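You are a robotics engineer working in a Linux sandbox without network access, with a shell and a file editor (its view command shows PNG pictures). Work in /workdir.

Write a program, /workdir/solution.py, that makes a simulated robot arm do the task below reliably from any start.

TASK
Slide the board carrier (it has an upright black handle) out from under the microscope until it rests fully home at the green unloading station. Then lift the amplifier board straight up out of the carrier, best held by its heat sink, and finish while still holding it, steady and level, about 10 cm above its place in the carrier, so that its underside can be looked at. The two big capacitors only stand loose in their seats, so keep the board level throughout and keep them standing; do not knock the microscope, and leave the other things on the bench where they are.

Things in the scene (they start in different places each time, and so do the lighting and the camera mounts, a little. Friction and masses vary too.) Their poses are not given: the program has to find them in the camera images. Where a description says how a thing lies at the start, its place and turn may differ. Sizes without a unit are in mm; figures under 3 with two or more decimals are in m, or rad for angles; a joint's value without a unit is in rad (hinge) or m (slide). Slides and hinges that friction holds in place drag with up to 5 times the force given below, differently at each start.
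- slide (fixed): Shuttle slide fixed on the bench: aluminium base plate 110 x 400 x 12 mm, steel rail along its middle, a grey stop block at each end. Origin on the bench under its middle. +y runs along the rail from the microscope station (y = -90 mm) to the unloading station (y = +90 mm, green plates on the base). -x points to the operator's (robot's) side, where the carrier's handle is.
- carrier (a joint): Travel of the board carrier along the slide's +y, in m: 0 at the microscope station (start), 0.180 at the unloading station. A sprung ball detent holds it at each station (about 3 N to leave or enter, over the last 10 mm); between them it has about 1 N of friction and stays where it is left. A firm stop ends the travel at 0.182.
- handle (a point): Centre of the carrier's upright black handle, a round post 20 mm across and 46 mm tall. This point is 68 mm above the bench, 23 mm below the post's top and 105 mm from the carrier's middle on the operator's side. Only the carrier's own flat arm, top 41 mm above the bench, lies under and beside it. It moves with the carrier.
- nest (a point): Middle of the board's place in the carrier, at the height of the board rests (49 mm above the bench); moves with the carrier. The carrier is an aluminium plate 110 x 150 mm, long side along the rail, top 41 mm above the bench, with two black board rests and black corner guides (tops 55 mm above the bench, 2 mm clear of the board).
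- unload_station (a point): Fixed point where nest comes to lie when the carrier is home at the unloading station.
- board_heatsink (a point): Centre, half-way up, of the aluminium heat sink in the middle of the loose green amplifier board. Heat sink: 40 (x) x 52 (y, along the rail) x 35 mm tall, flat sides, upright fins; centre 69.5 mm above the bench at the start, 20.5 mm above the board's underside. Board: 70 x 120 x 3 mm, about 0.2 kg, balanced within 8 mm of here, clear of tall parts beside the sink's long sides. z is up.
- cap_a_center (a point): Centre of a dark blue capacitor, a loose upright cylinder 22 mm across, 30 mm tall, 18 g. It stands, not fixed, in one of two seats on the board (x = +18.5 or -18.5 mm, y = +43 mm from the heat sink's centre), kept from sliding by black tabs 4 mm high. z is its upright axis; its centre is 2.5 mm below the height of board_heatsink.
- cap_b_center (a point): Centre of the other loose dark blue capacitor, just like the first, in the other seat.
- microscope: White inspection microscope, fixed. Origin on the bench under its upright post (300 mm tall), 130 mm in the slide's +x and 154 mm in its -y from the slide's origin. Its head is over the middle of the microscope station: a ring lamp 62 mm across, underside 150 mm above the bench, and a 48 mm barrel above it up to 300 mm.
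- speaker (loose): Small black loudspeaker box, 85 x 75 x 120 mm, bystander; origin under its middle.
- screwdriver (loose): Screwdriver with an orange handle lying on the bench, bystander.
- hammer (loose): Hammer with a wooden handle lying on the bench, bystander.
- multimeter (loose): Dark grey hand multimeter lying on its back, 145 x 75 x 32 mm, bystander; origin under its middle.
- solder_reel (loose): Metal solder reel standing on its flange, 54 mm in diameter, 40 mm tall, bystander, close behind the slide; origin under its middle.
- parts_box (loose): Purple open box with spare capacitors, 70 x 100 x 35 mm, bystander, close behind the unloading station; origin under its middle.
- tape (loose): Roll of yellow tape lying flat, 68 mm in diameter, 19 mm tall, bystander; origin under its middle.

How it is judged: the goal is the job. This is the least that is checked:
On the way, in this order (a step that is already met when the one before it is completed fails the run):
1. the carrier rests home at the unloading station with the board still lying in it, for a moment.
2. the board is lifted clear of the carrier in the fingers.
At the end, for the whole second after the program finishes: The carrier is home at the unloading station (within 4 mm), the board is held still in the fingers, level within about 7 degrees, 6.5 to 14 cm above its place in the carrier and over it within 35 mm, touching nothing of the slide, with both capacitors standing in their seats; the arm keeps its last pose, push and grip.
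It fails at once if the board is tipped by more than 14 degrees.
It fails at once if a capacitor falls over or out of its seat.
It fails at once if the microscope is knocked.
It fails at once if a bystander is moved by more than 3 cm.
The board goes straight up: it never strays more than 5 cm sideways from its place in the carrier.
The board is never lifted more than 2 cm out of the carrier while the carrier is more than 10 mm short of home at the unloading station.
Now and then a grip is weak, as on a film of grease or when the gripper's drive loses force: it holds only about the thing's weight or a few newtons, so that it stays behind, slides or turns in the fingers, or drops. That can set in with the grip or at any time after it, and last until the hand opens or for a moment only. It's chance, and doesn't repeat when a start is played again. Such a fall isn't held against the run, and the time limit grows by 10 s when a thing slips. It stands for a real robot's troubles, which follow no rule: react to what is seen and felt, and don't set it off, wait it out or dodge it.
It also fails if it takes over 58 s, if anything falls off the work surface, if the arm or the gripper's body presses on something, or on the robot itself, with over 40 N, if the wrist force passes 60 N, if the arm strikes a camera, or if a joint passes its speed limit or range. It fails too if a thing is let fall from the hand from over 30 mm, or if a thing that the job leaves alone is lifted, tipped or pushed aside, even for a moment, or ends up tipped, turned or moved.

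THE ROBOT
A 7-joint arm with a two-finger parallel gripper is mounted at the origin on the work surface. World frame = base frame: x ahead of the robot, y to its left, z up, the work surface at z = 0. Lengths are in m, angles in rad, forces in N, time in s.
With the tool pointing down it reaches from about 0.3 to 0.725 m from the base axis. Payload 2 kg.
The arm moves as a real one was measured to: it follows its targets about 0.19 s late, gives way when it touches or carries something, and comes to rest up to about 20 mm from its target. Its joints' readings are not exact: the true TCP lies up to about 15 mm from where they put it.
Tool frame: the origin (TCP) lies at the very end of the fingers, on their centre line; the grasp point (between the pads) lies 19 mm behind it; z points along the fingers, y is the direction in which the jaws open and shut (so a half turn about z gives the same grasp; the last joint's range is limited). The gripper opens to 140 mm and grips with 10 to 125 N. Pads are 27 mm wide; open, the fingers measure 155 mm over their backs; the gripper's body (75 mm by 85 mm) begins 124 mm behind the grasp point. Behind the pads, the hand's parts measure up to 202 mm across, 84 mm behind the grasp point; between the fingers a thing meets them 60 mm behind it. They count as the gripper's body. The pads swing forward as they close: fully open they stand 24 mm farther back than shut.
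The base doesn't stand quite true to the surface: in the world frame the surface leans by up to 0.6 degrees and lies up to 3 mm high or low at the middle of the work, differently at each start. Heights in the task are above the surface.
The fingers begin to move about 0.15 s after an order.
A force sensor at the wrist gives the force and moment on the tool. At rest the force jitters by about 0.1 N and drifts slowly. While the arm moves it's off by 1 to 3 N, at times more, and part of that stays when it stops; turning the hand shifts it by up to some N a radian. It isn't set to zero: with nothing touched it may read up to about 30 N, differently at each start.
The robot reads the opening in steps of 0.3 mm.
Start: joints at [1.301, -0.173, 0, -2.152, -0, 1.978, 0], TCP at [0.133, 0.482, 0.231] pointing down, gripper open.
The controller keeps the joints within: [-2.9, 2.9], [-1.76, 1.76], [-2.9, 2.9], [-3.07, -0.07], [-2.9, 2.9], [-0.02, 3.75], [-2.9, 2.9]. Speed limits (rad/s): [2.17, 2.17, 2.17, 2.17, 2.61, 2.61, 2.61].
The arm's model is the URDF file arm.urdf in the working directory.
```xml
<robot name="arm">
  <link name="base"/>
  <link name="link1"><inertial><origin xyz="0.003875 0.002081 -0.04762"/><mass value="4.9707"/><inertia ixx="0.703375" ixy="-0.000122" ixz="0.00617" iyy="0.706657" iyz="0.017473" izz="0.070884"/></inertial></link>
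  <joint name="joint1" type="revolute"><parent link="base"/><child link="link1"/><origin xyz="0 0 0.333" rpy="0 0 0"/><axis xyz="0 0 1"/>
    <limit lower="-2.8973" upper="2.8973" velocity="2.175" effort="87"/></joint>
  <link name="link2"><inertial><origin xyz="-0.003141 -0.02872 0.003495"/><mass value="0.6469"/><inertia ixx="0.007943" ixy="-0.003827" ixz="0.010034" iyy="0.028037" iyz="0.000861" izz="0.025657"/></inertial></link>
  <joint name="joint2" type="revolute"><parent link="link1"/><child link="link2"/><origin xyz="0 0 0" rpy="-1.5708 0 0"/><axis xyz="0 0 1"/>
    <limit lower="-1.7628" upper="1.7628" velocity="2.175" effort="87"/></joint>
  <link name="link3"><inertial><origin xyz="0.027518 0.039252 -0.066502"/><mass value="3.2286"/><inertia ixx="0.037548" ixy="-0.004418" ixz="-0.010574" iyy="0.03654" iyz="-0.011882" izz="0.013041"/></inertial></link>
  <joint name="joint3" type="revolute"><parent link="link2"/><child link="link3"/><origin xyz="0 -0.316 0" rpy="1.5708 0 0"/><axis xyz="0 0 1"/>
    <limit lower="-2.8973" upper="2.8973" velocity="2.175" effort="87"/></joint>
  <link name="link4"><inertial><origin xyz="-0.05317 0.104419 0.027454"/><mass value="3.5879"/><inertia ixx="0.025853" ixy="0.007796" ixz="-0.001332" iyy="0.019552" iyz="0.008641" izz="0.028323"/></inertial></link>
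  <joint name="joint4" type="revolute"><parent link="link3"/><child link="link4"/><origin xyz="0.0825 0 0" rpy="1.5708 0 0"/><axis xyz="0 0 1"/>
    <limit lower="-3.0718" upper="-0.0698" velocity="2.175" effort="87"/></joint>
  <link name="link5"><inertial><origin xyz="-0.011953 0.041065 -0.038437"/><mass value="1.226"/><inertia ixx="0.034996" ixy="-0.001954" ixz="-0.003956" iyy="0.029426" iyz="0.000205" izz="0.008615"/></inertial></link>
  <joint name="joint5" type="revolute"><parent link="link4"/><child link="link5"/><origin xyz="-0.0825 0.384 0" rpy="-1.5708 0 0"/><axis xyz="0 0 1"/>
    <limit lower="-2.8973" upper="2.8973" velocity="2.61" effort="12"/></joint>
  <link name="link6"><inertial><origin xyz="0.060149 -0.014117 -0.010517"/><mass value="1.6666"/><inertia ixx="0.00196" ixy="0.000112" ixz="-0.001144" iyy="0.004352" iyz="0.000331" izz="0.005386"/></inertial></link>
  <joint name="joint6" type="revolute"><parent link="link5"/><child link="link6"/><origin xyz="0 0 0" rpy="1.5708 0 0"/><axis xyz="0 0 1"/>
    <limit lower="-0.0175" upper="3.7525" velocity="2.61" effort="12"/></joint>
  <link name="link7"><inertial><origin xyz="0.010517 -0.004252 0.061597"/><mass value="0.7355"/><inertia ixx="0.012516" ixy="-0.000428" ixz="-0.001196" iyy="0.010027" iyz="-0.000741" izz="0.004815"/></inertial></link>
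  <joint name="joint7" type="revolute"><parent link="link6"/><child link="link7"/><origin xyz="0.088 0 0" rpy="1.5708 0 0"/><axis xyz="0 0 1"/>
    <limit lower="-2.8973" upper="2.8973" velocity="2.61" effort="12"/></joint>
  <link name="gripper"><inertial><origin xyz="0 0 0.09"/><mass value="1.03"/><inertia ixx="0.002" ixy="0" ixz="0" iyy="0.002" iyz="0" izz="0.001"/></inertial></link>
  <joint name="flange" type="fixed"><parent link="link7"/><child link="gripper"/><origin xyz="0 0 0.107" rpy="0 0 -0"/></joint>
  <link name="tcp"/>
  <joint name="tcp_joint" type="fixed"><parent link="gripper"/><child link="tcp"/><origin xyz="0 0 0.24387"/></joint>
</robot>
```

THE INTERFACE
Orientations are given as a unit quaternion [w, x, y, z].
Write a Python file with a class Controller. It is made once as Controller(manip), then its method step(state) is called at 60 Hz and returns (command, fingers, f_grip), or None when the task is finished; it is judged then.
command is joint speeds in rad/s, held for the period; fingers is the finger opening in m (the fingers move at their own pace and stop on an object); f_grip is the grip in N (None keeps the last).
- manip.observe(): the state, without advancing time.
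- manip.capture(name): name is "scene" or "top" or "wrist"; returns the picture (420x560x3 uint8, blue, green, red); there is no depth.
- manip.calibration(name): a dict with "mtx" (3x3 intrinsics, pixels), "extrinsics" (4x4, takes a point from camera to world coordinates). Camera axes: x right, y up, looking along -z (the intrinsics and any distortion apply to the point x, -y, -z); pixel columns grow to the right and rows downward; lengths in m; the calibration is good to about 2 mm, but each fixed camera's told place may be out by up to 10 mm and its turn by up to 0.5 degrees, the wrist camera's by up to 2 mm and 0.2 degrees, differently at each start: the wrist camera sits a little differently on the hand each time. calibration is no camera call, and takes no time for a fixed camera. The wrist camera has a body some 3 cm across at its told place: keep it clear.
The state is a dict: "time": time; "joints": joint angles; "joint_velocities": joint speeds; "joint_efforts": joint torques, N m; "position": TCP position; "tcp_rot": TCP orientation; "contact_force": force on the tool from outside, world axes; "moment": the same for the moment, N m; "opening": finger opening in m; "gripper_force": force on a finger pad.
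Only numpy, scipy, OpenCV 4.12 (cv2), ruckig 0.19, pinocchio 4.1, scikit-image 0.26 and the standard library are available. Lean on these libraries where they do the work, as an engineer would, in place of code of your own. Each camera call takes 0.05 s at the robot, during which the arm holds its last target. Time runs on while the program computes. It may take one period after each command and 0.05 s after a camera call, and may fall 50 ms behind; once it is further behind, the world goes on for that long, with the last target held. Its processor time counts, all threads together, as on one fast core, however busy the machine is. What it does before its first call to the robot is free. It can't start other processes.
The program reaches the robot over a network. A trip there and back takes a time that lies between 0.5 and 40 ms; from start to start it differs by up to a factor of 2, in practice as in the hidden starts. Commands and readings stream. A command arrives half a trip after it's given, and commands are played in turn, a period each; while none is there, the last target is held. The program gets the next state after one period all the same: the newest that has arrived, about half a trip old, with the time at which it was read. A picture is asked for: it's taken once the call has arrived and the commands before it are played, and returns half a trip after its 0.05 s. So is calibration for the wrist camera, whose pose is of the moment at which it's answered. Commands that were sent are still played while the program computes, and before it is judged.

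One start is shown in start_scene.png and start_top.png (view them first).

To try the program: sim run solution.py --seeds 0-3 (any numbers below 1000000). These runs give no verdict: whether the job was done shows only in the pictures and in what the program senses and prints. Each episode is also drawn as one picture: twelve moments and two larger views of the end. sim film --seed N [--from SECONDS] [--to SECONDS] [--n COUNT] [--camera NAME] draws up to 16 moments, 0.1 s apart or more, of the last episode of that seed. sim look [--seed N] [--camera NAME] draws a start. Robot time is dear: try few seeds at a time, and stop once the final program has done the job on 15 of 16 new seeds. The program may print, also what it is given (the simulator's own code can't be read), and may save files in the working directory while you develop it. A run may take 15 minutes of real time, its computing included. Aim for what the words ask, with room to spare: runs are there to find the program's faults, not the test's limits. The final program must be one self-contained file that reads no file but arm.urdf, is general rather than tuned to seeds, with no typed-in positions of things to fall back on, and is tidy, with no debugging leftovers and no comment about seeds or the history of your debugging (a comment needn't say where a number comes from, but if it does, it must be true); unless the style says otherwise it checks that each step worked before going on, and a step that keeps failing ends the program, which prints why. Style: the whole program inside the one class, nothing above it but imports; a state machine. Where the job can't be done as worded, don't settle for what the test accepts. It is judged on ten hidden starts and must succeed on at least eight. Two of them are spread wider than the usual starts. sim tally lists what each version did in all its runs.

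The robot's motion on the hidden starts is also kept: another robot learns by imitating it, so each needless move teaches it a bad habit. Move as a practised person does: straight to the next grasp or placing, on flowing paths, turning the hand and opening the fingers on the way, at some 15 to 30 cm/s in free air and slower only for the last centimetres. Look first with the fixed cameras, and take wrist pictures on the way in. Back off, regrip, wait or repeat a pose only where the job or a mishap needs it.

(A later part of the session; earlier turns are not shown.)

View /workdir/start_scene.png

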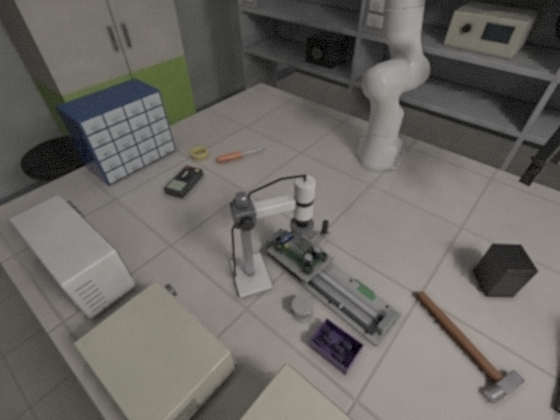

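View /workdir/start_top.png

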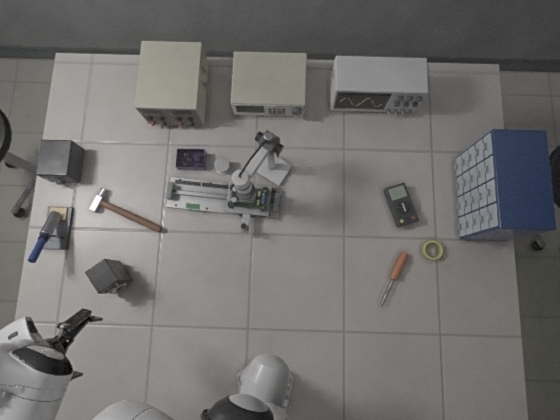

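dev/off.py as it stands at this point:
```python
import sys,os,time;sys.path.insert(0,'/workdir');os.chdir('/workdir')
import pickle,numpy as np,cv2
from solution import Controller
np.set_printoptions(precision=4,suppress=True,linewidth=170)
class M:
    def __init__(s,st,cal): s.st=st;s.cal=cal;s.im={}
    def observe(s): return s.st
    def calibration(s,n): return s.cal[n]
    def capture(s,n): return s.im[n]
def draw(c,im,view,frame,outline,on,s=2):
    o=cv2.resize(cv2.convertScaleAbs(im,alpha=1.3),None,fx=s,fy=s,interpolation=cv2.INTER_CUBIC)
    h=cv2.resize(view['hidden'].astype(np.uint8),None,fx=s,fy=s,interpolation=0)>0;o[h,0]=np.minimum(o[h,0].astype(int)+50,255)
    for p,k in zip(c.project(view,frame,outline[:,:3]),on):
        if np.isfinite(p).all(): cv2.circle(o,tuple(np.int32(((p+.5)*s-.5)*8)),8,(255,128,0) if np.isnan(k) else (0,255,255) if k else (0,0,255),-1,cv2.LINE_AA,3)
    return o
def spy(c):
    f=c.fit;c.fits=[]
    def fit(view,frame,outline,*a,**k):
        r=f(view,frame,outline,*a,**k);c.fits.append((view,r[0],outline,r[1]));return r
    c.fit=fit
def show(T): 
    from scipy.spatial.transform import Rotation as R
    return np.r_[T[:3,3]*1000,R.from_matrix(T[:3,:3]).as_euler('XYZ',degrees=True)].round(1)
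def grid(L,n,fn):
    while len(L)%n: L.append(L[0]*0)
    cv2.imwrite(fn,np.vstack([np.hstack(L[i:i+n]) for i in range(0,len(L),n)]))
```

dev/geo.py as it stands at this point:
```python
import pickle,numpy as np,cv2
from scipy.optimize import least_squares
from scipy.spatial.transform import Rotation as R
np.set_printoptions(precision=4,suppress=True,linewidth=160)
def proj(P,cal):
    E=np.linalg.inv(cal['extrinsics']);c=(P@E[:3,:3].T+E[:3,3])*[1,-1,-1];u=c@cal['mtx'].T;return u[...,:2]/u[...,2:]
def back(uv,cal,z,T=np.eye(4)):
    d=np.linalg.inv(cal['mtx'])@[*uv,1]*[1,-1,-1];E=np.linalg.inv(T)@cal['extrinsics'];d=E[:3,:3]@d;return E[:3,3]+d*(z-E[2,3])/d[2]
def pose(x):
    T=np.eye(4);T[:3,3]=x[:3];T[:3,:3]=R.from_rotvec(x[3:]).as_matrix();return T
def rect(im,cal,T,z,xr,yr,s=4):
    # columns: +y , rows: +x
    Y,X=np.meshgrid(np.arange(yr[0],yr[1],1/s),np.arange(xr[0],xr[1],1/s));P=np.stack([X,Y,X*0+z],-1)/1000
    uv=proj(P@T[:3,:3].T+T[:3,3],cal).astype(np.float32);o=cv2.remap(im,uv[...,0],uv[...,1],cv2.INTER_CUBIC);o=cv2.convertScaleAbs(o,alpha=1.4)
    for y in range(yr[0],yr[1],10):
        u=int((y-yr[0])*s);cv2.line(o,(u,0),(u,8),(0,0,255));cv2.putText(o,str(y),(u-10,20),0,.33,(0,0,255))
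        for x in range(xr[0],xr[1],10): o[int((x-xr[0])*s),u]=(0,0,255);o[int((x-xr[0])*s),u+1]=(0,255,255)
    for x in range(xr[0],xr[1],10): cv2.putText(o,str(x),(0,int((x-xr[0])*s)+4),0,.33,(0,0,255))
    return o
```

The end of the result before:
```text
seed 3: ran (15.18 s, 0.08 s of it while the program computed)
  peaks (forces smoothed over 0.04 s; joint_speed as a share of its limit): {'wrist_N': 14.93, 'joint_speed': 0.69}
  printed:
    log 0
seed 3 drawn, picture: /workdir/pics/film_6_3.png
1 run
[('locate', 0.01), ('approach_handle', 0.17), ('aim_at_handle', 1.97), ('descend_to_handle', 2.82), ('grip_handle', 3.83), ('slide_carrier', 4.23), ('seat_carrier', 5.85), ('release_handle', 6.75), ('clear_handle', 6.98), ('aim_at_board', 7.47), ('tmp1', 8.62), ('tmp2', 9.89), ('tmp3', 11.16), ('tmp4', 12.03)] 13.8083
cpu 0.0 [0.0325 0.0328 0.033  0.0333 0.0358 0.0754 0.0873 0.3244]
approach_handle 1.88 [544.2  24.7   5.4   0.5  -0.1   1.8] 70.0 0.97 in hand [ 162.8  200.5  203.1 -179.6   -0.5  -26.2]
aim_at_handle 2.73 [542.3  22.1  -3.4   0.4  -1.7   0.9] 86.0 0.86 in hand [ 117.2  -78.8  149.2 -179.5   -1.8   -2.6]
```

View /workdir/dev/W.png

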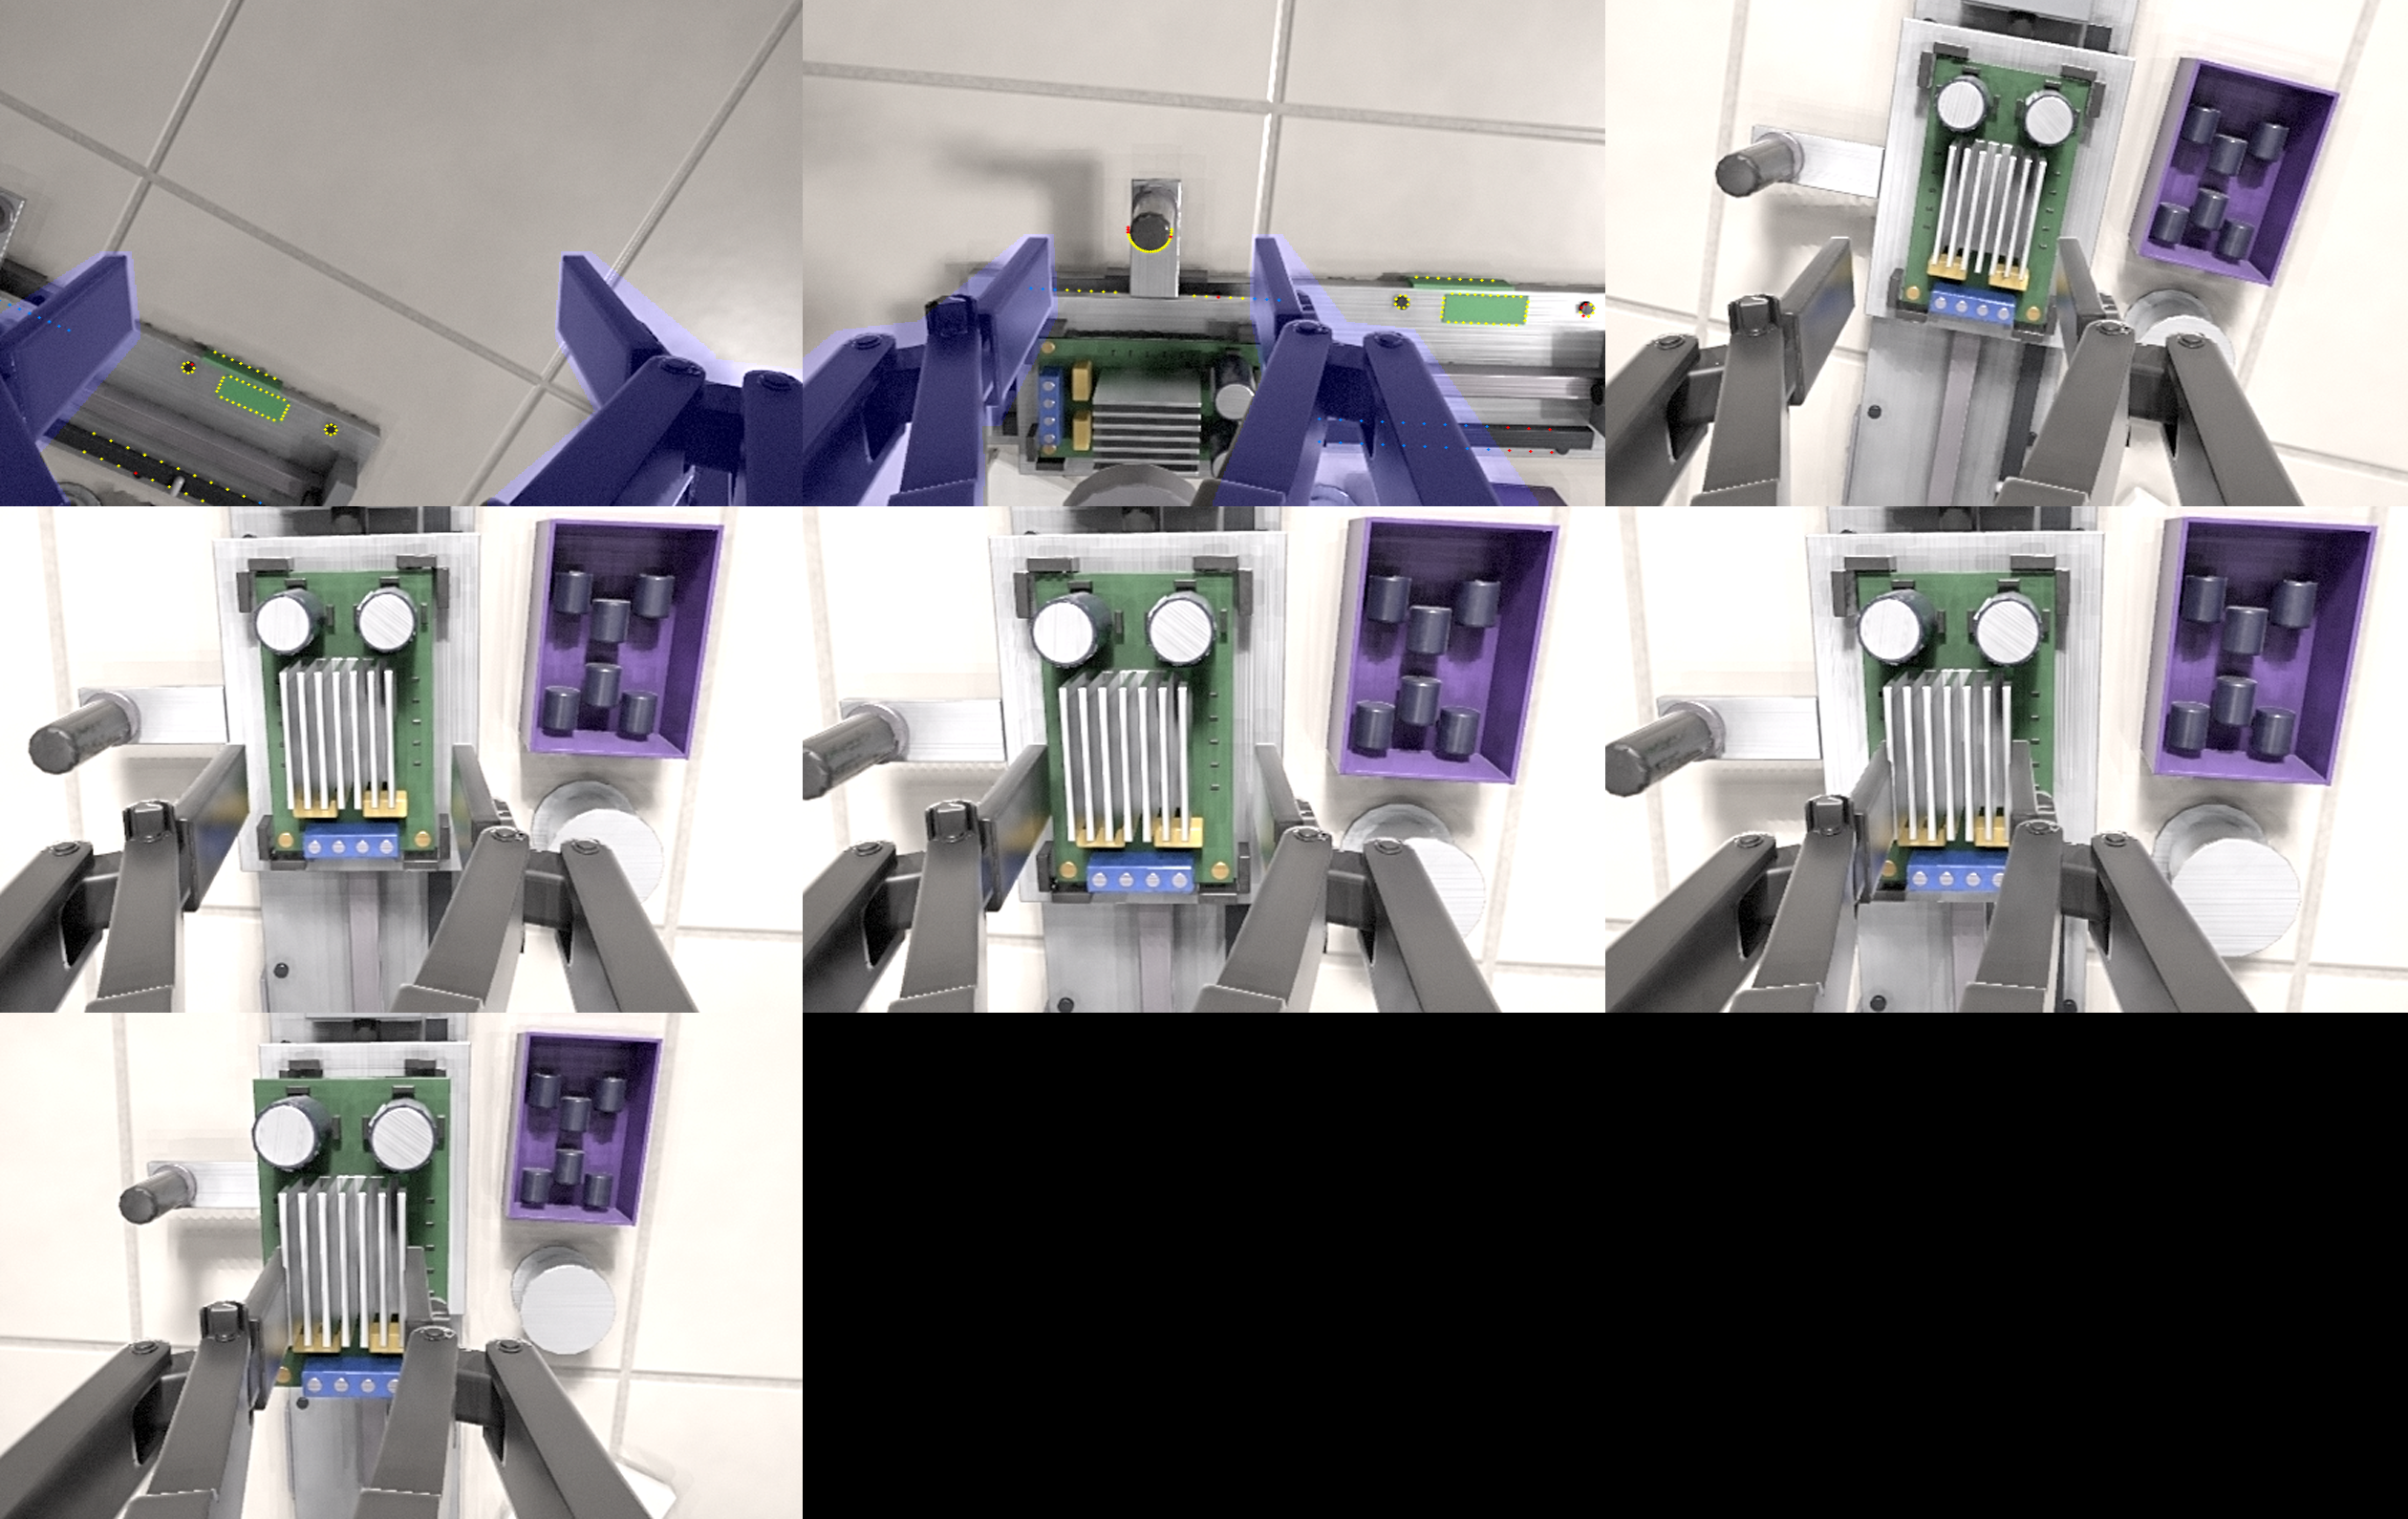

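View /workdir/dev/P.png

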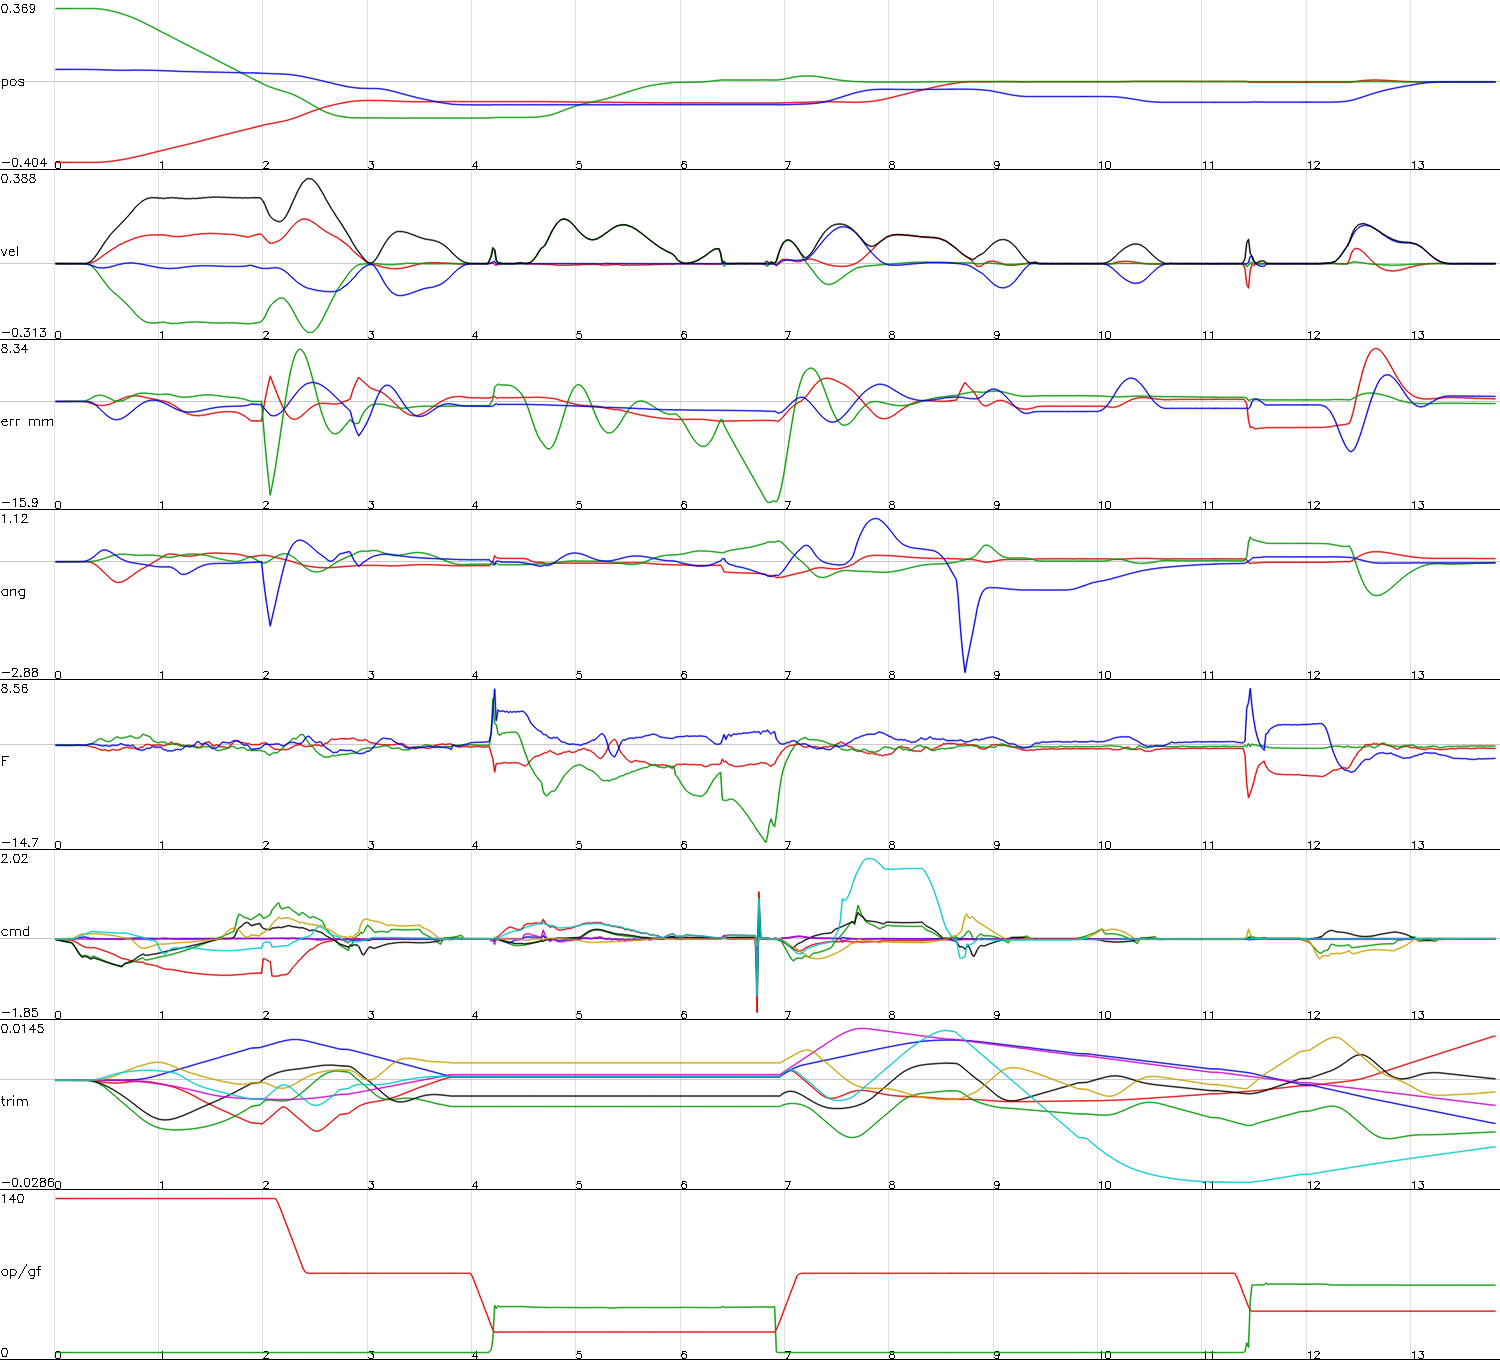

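```bash
cd /workdir; cat > dev/t3.py <<'E'
from off import *
import geo
log,pics,cal,_=pickle.load(open('dev/r_0.pkl','rb'))
m=M(log[0]['st'],cal);c=Controller(m);L=[]
def edge(start, end, inside, channel, count):
    points = np.linspace(start, end, count + 2)[1:-1] / 1000
    return np.c_[points, np.tile([*inside, 0, channel], (count, 1))]
fins=np.vstack([edge((x-s,-24,38),(x-s,24,38),(s,0),0,5) for x in np.linspace(-19,19,7) for s in(-1,1)])
O=np.vstack([fins,c.pcb_outline,*c.cap_outlines])
for i,k in enumerate(pics[3:]):
    c.obs=k['st'];m.st=k['o'];m.im={'wrist':k['im']};v=c.wrist_view()
    B=k['board']@c.shift(0,0,.1*(i==4));B=c.search(v,B,O,15);B,on=c.fit(v,B,O,[.01,.01,.008,.02,.02,.03],(4,3,2,2,2))
    print(show(B),np.nanmean(on),show(np.linalg.inv(v['hand'])@B))
    if i in(1,2):
        cl=dict(mtx=cal['wrist']['mtx'],extrinsics=v['camera'])
        L+=[geo.rect((k['im']*.75).astype(np.uint8),cl,B,z,(-40,40),(-80,70),6) for z in(3,13,38)]
grid([L[i] for i in(0,3,1,4,2,5)],2,'dev/Z.png')
E
python dev/t3.py
```

View /workdir/dev/Z.png

```text
[534.7 121.   48.6   0.2  -2.1   1.1] 0.864406779661017 [  -7.3  -11.    78.9 -177.9   -0.2   80.1]
[533.4 122.4  48.1   0.6  -2.1   1.5] 0.8076923076923077 [ -10.1    4.    42.6 -177.9    0.5   91.2]
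[532.7 120.9  48.3  -0.3  -2.2   1.6] 0.6647398843930635 [  -8.8    6.5   13.9 -177.8   -0.4   90.7]
[534.9 119.4  48.    0.6  -1.9   1.3] 0.5373134328358209 [  -7.6   -0.3   14.8 -177.6    0.6   90.2]
[536.5 121.3 148.5   0.3  -2.3   1.1] 0.8045112781954887 [ -10.8   -0.2   15.6 -177.7    0.2   90.2]
```

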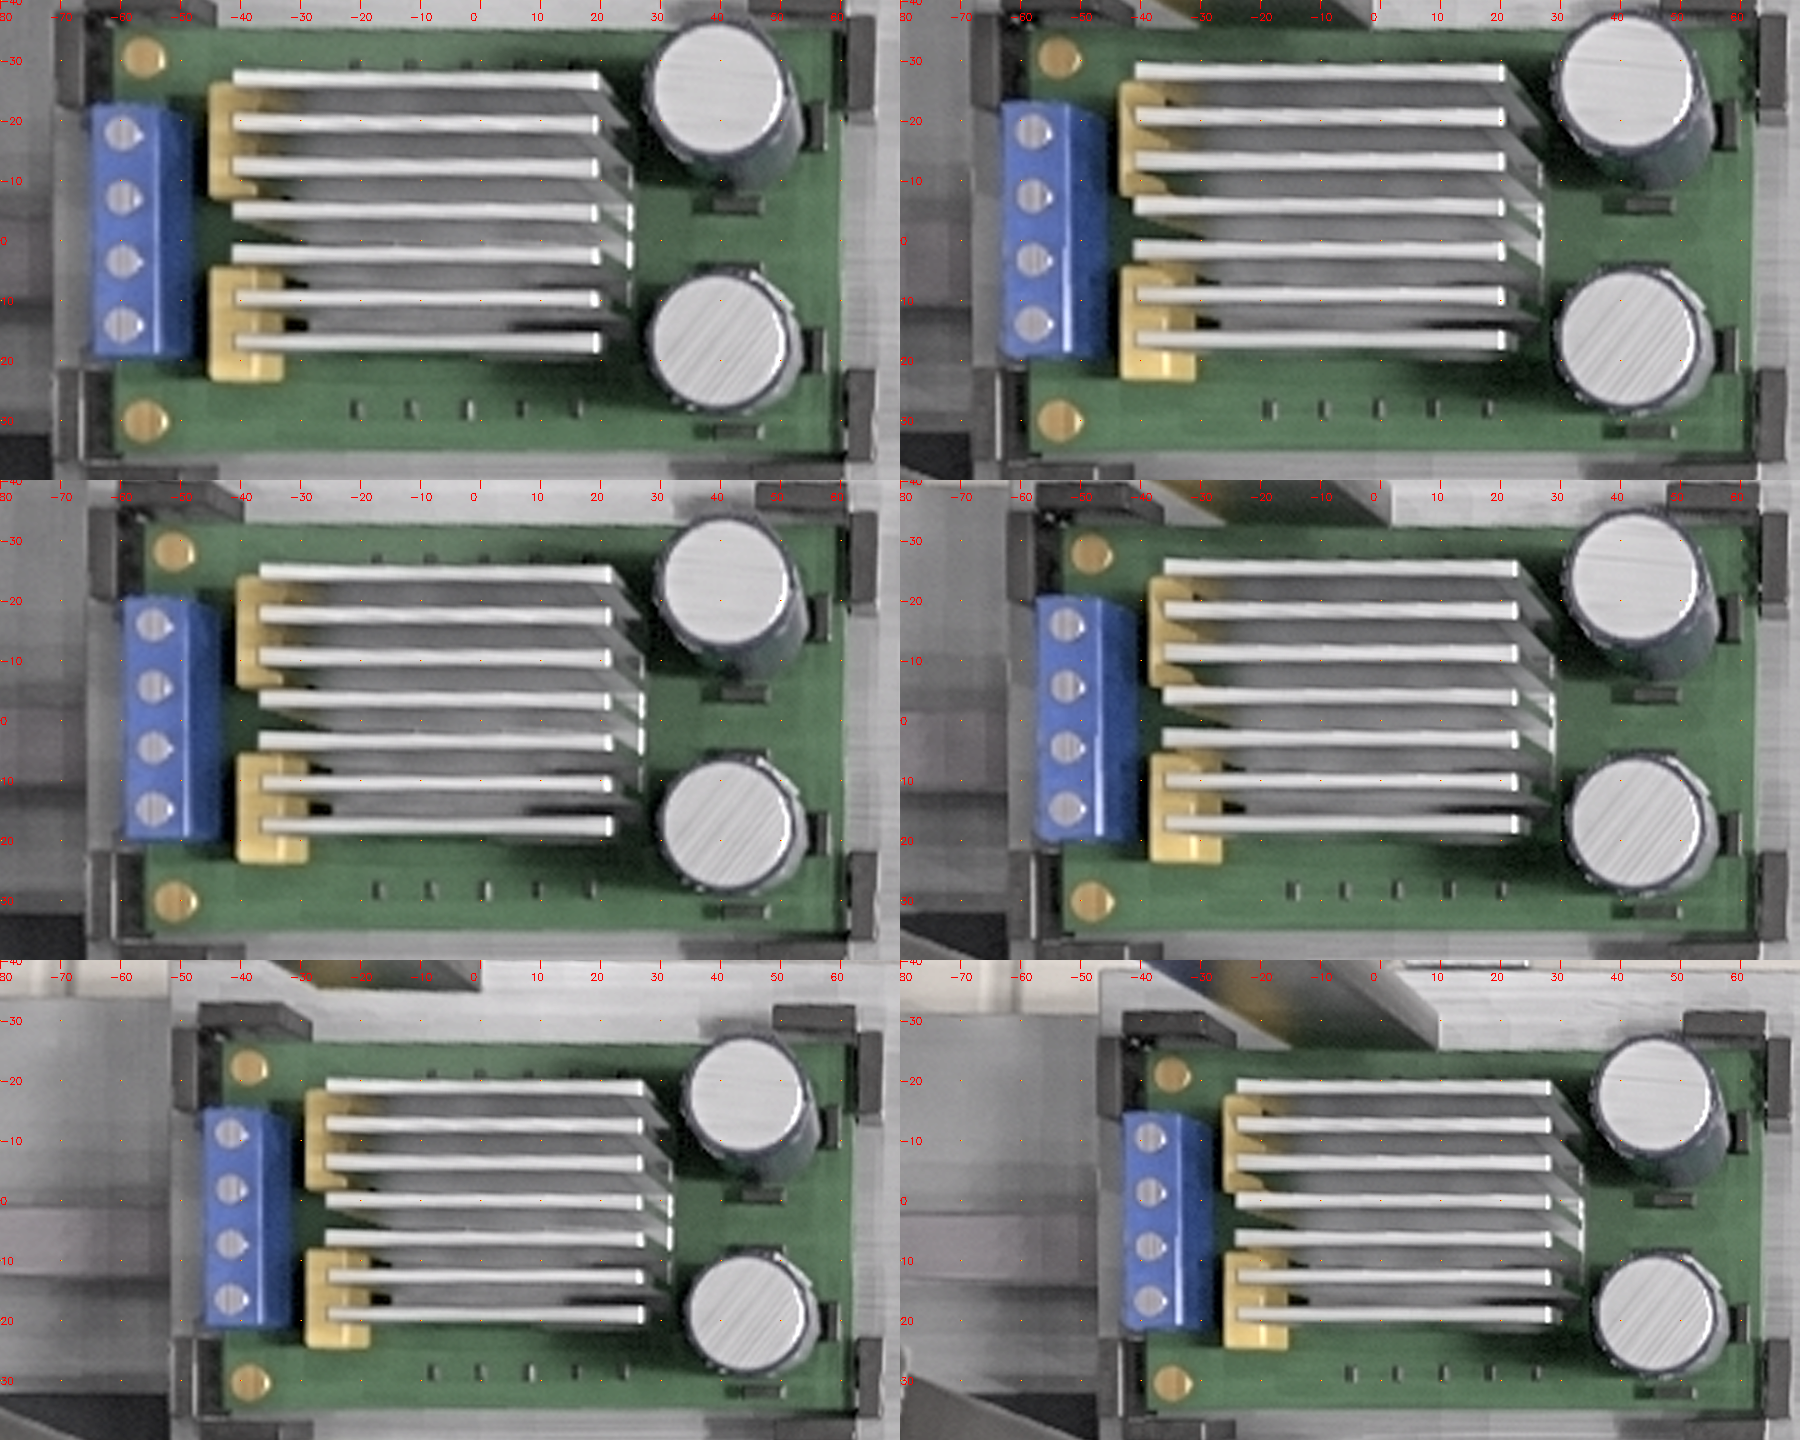

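```bash
cd /workdir; cat > dev/t4.py <<'E'
from off import *
log,pics,cal,_=pickle.load(open('dev/r_0.pkl','rb'))
m=M(log[0]['st'],cal);c=Controller(m);L=[]
for k in (pics[5],pics[7]):
    c.obs=k['st'];m.st=k['o'];m.im={'wrist':k['im']};v=c.wrist_view();o=k['st']['opening'];print(o)
    s=6;im=cv2.resize(k['im'][170:350,130:380],None,fx=s,fy=s,interpolation=cv2.INTER_CUBIC)
    for sd in(-1,1):
        P=np.array([(-.0135,sd*o/2,z) for z in np.arange(-.07,.001,.005)])
        for p in c.project(v,v['hand'],P): cv2.circle(im,tuple(np.int32((p-[130,170]+.5)*s)),2,(0,0,255),-1)
    L.append(im[150:950])
grid(L,1,'dev/Z.png')
# straightness of a grout line
log,pics=pickle.load(open('dev/e1.pkl','rb'));g=cv2.GaussianBlur(pics[5]['im'].mean(2),(0,0),2)
u=np.array([x for x in range(10,550,20) if abs(x-300)>25]);vv=[]
for x in u:
    p=g[165:200,x-5:x+5].mean(1);p=np.maximum(np.linspace(p[0],p[-1],35)-p-3,0);vv.append(165+(p*np.arange(35)).sum()/p.sum())
print((vv-np.polyval(np.polyfit(u,vv,1),u)).round(1))
E
python dev/t4.py
```

View /workdir/dev/Z.png

```text
0.07199399999999999
0.037517999999999996
[nan nan nan nan nan nan nan nan nan nan nan nan nan nan nan nan nan nan nan nan nan nan nan nan nan]
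/workdir/dev/t4.py:16: RuntimeWarning: invalid value encountered in scalar divide
  p=g[165:200,x-5:x+5].mean(1);p=np.maximum(np.linspace(p[0],p[-1],35)-p-3,0);vv.append(165+(p*np.arange(35)).sum()/p.sum())
```

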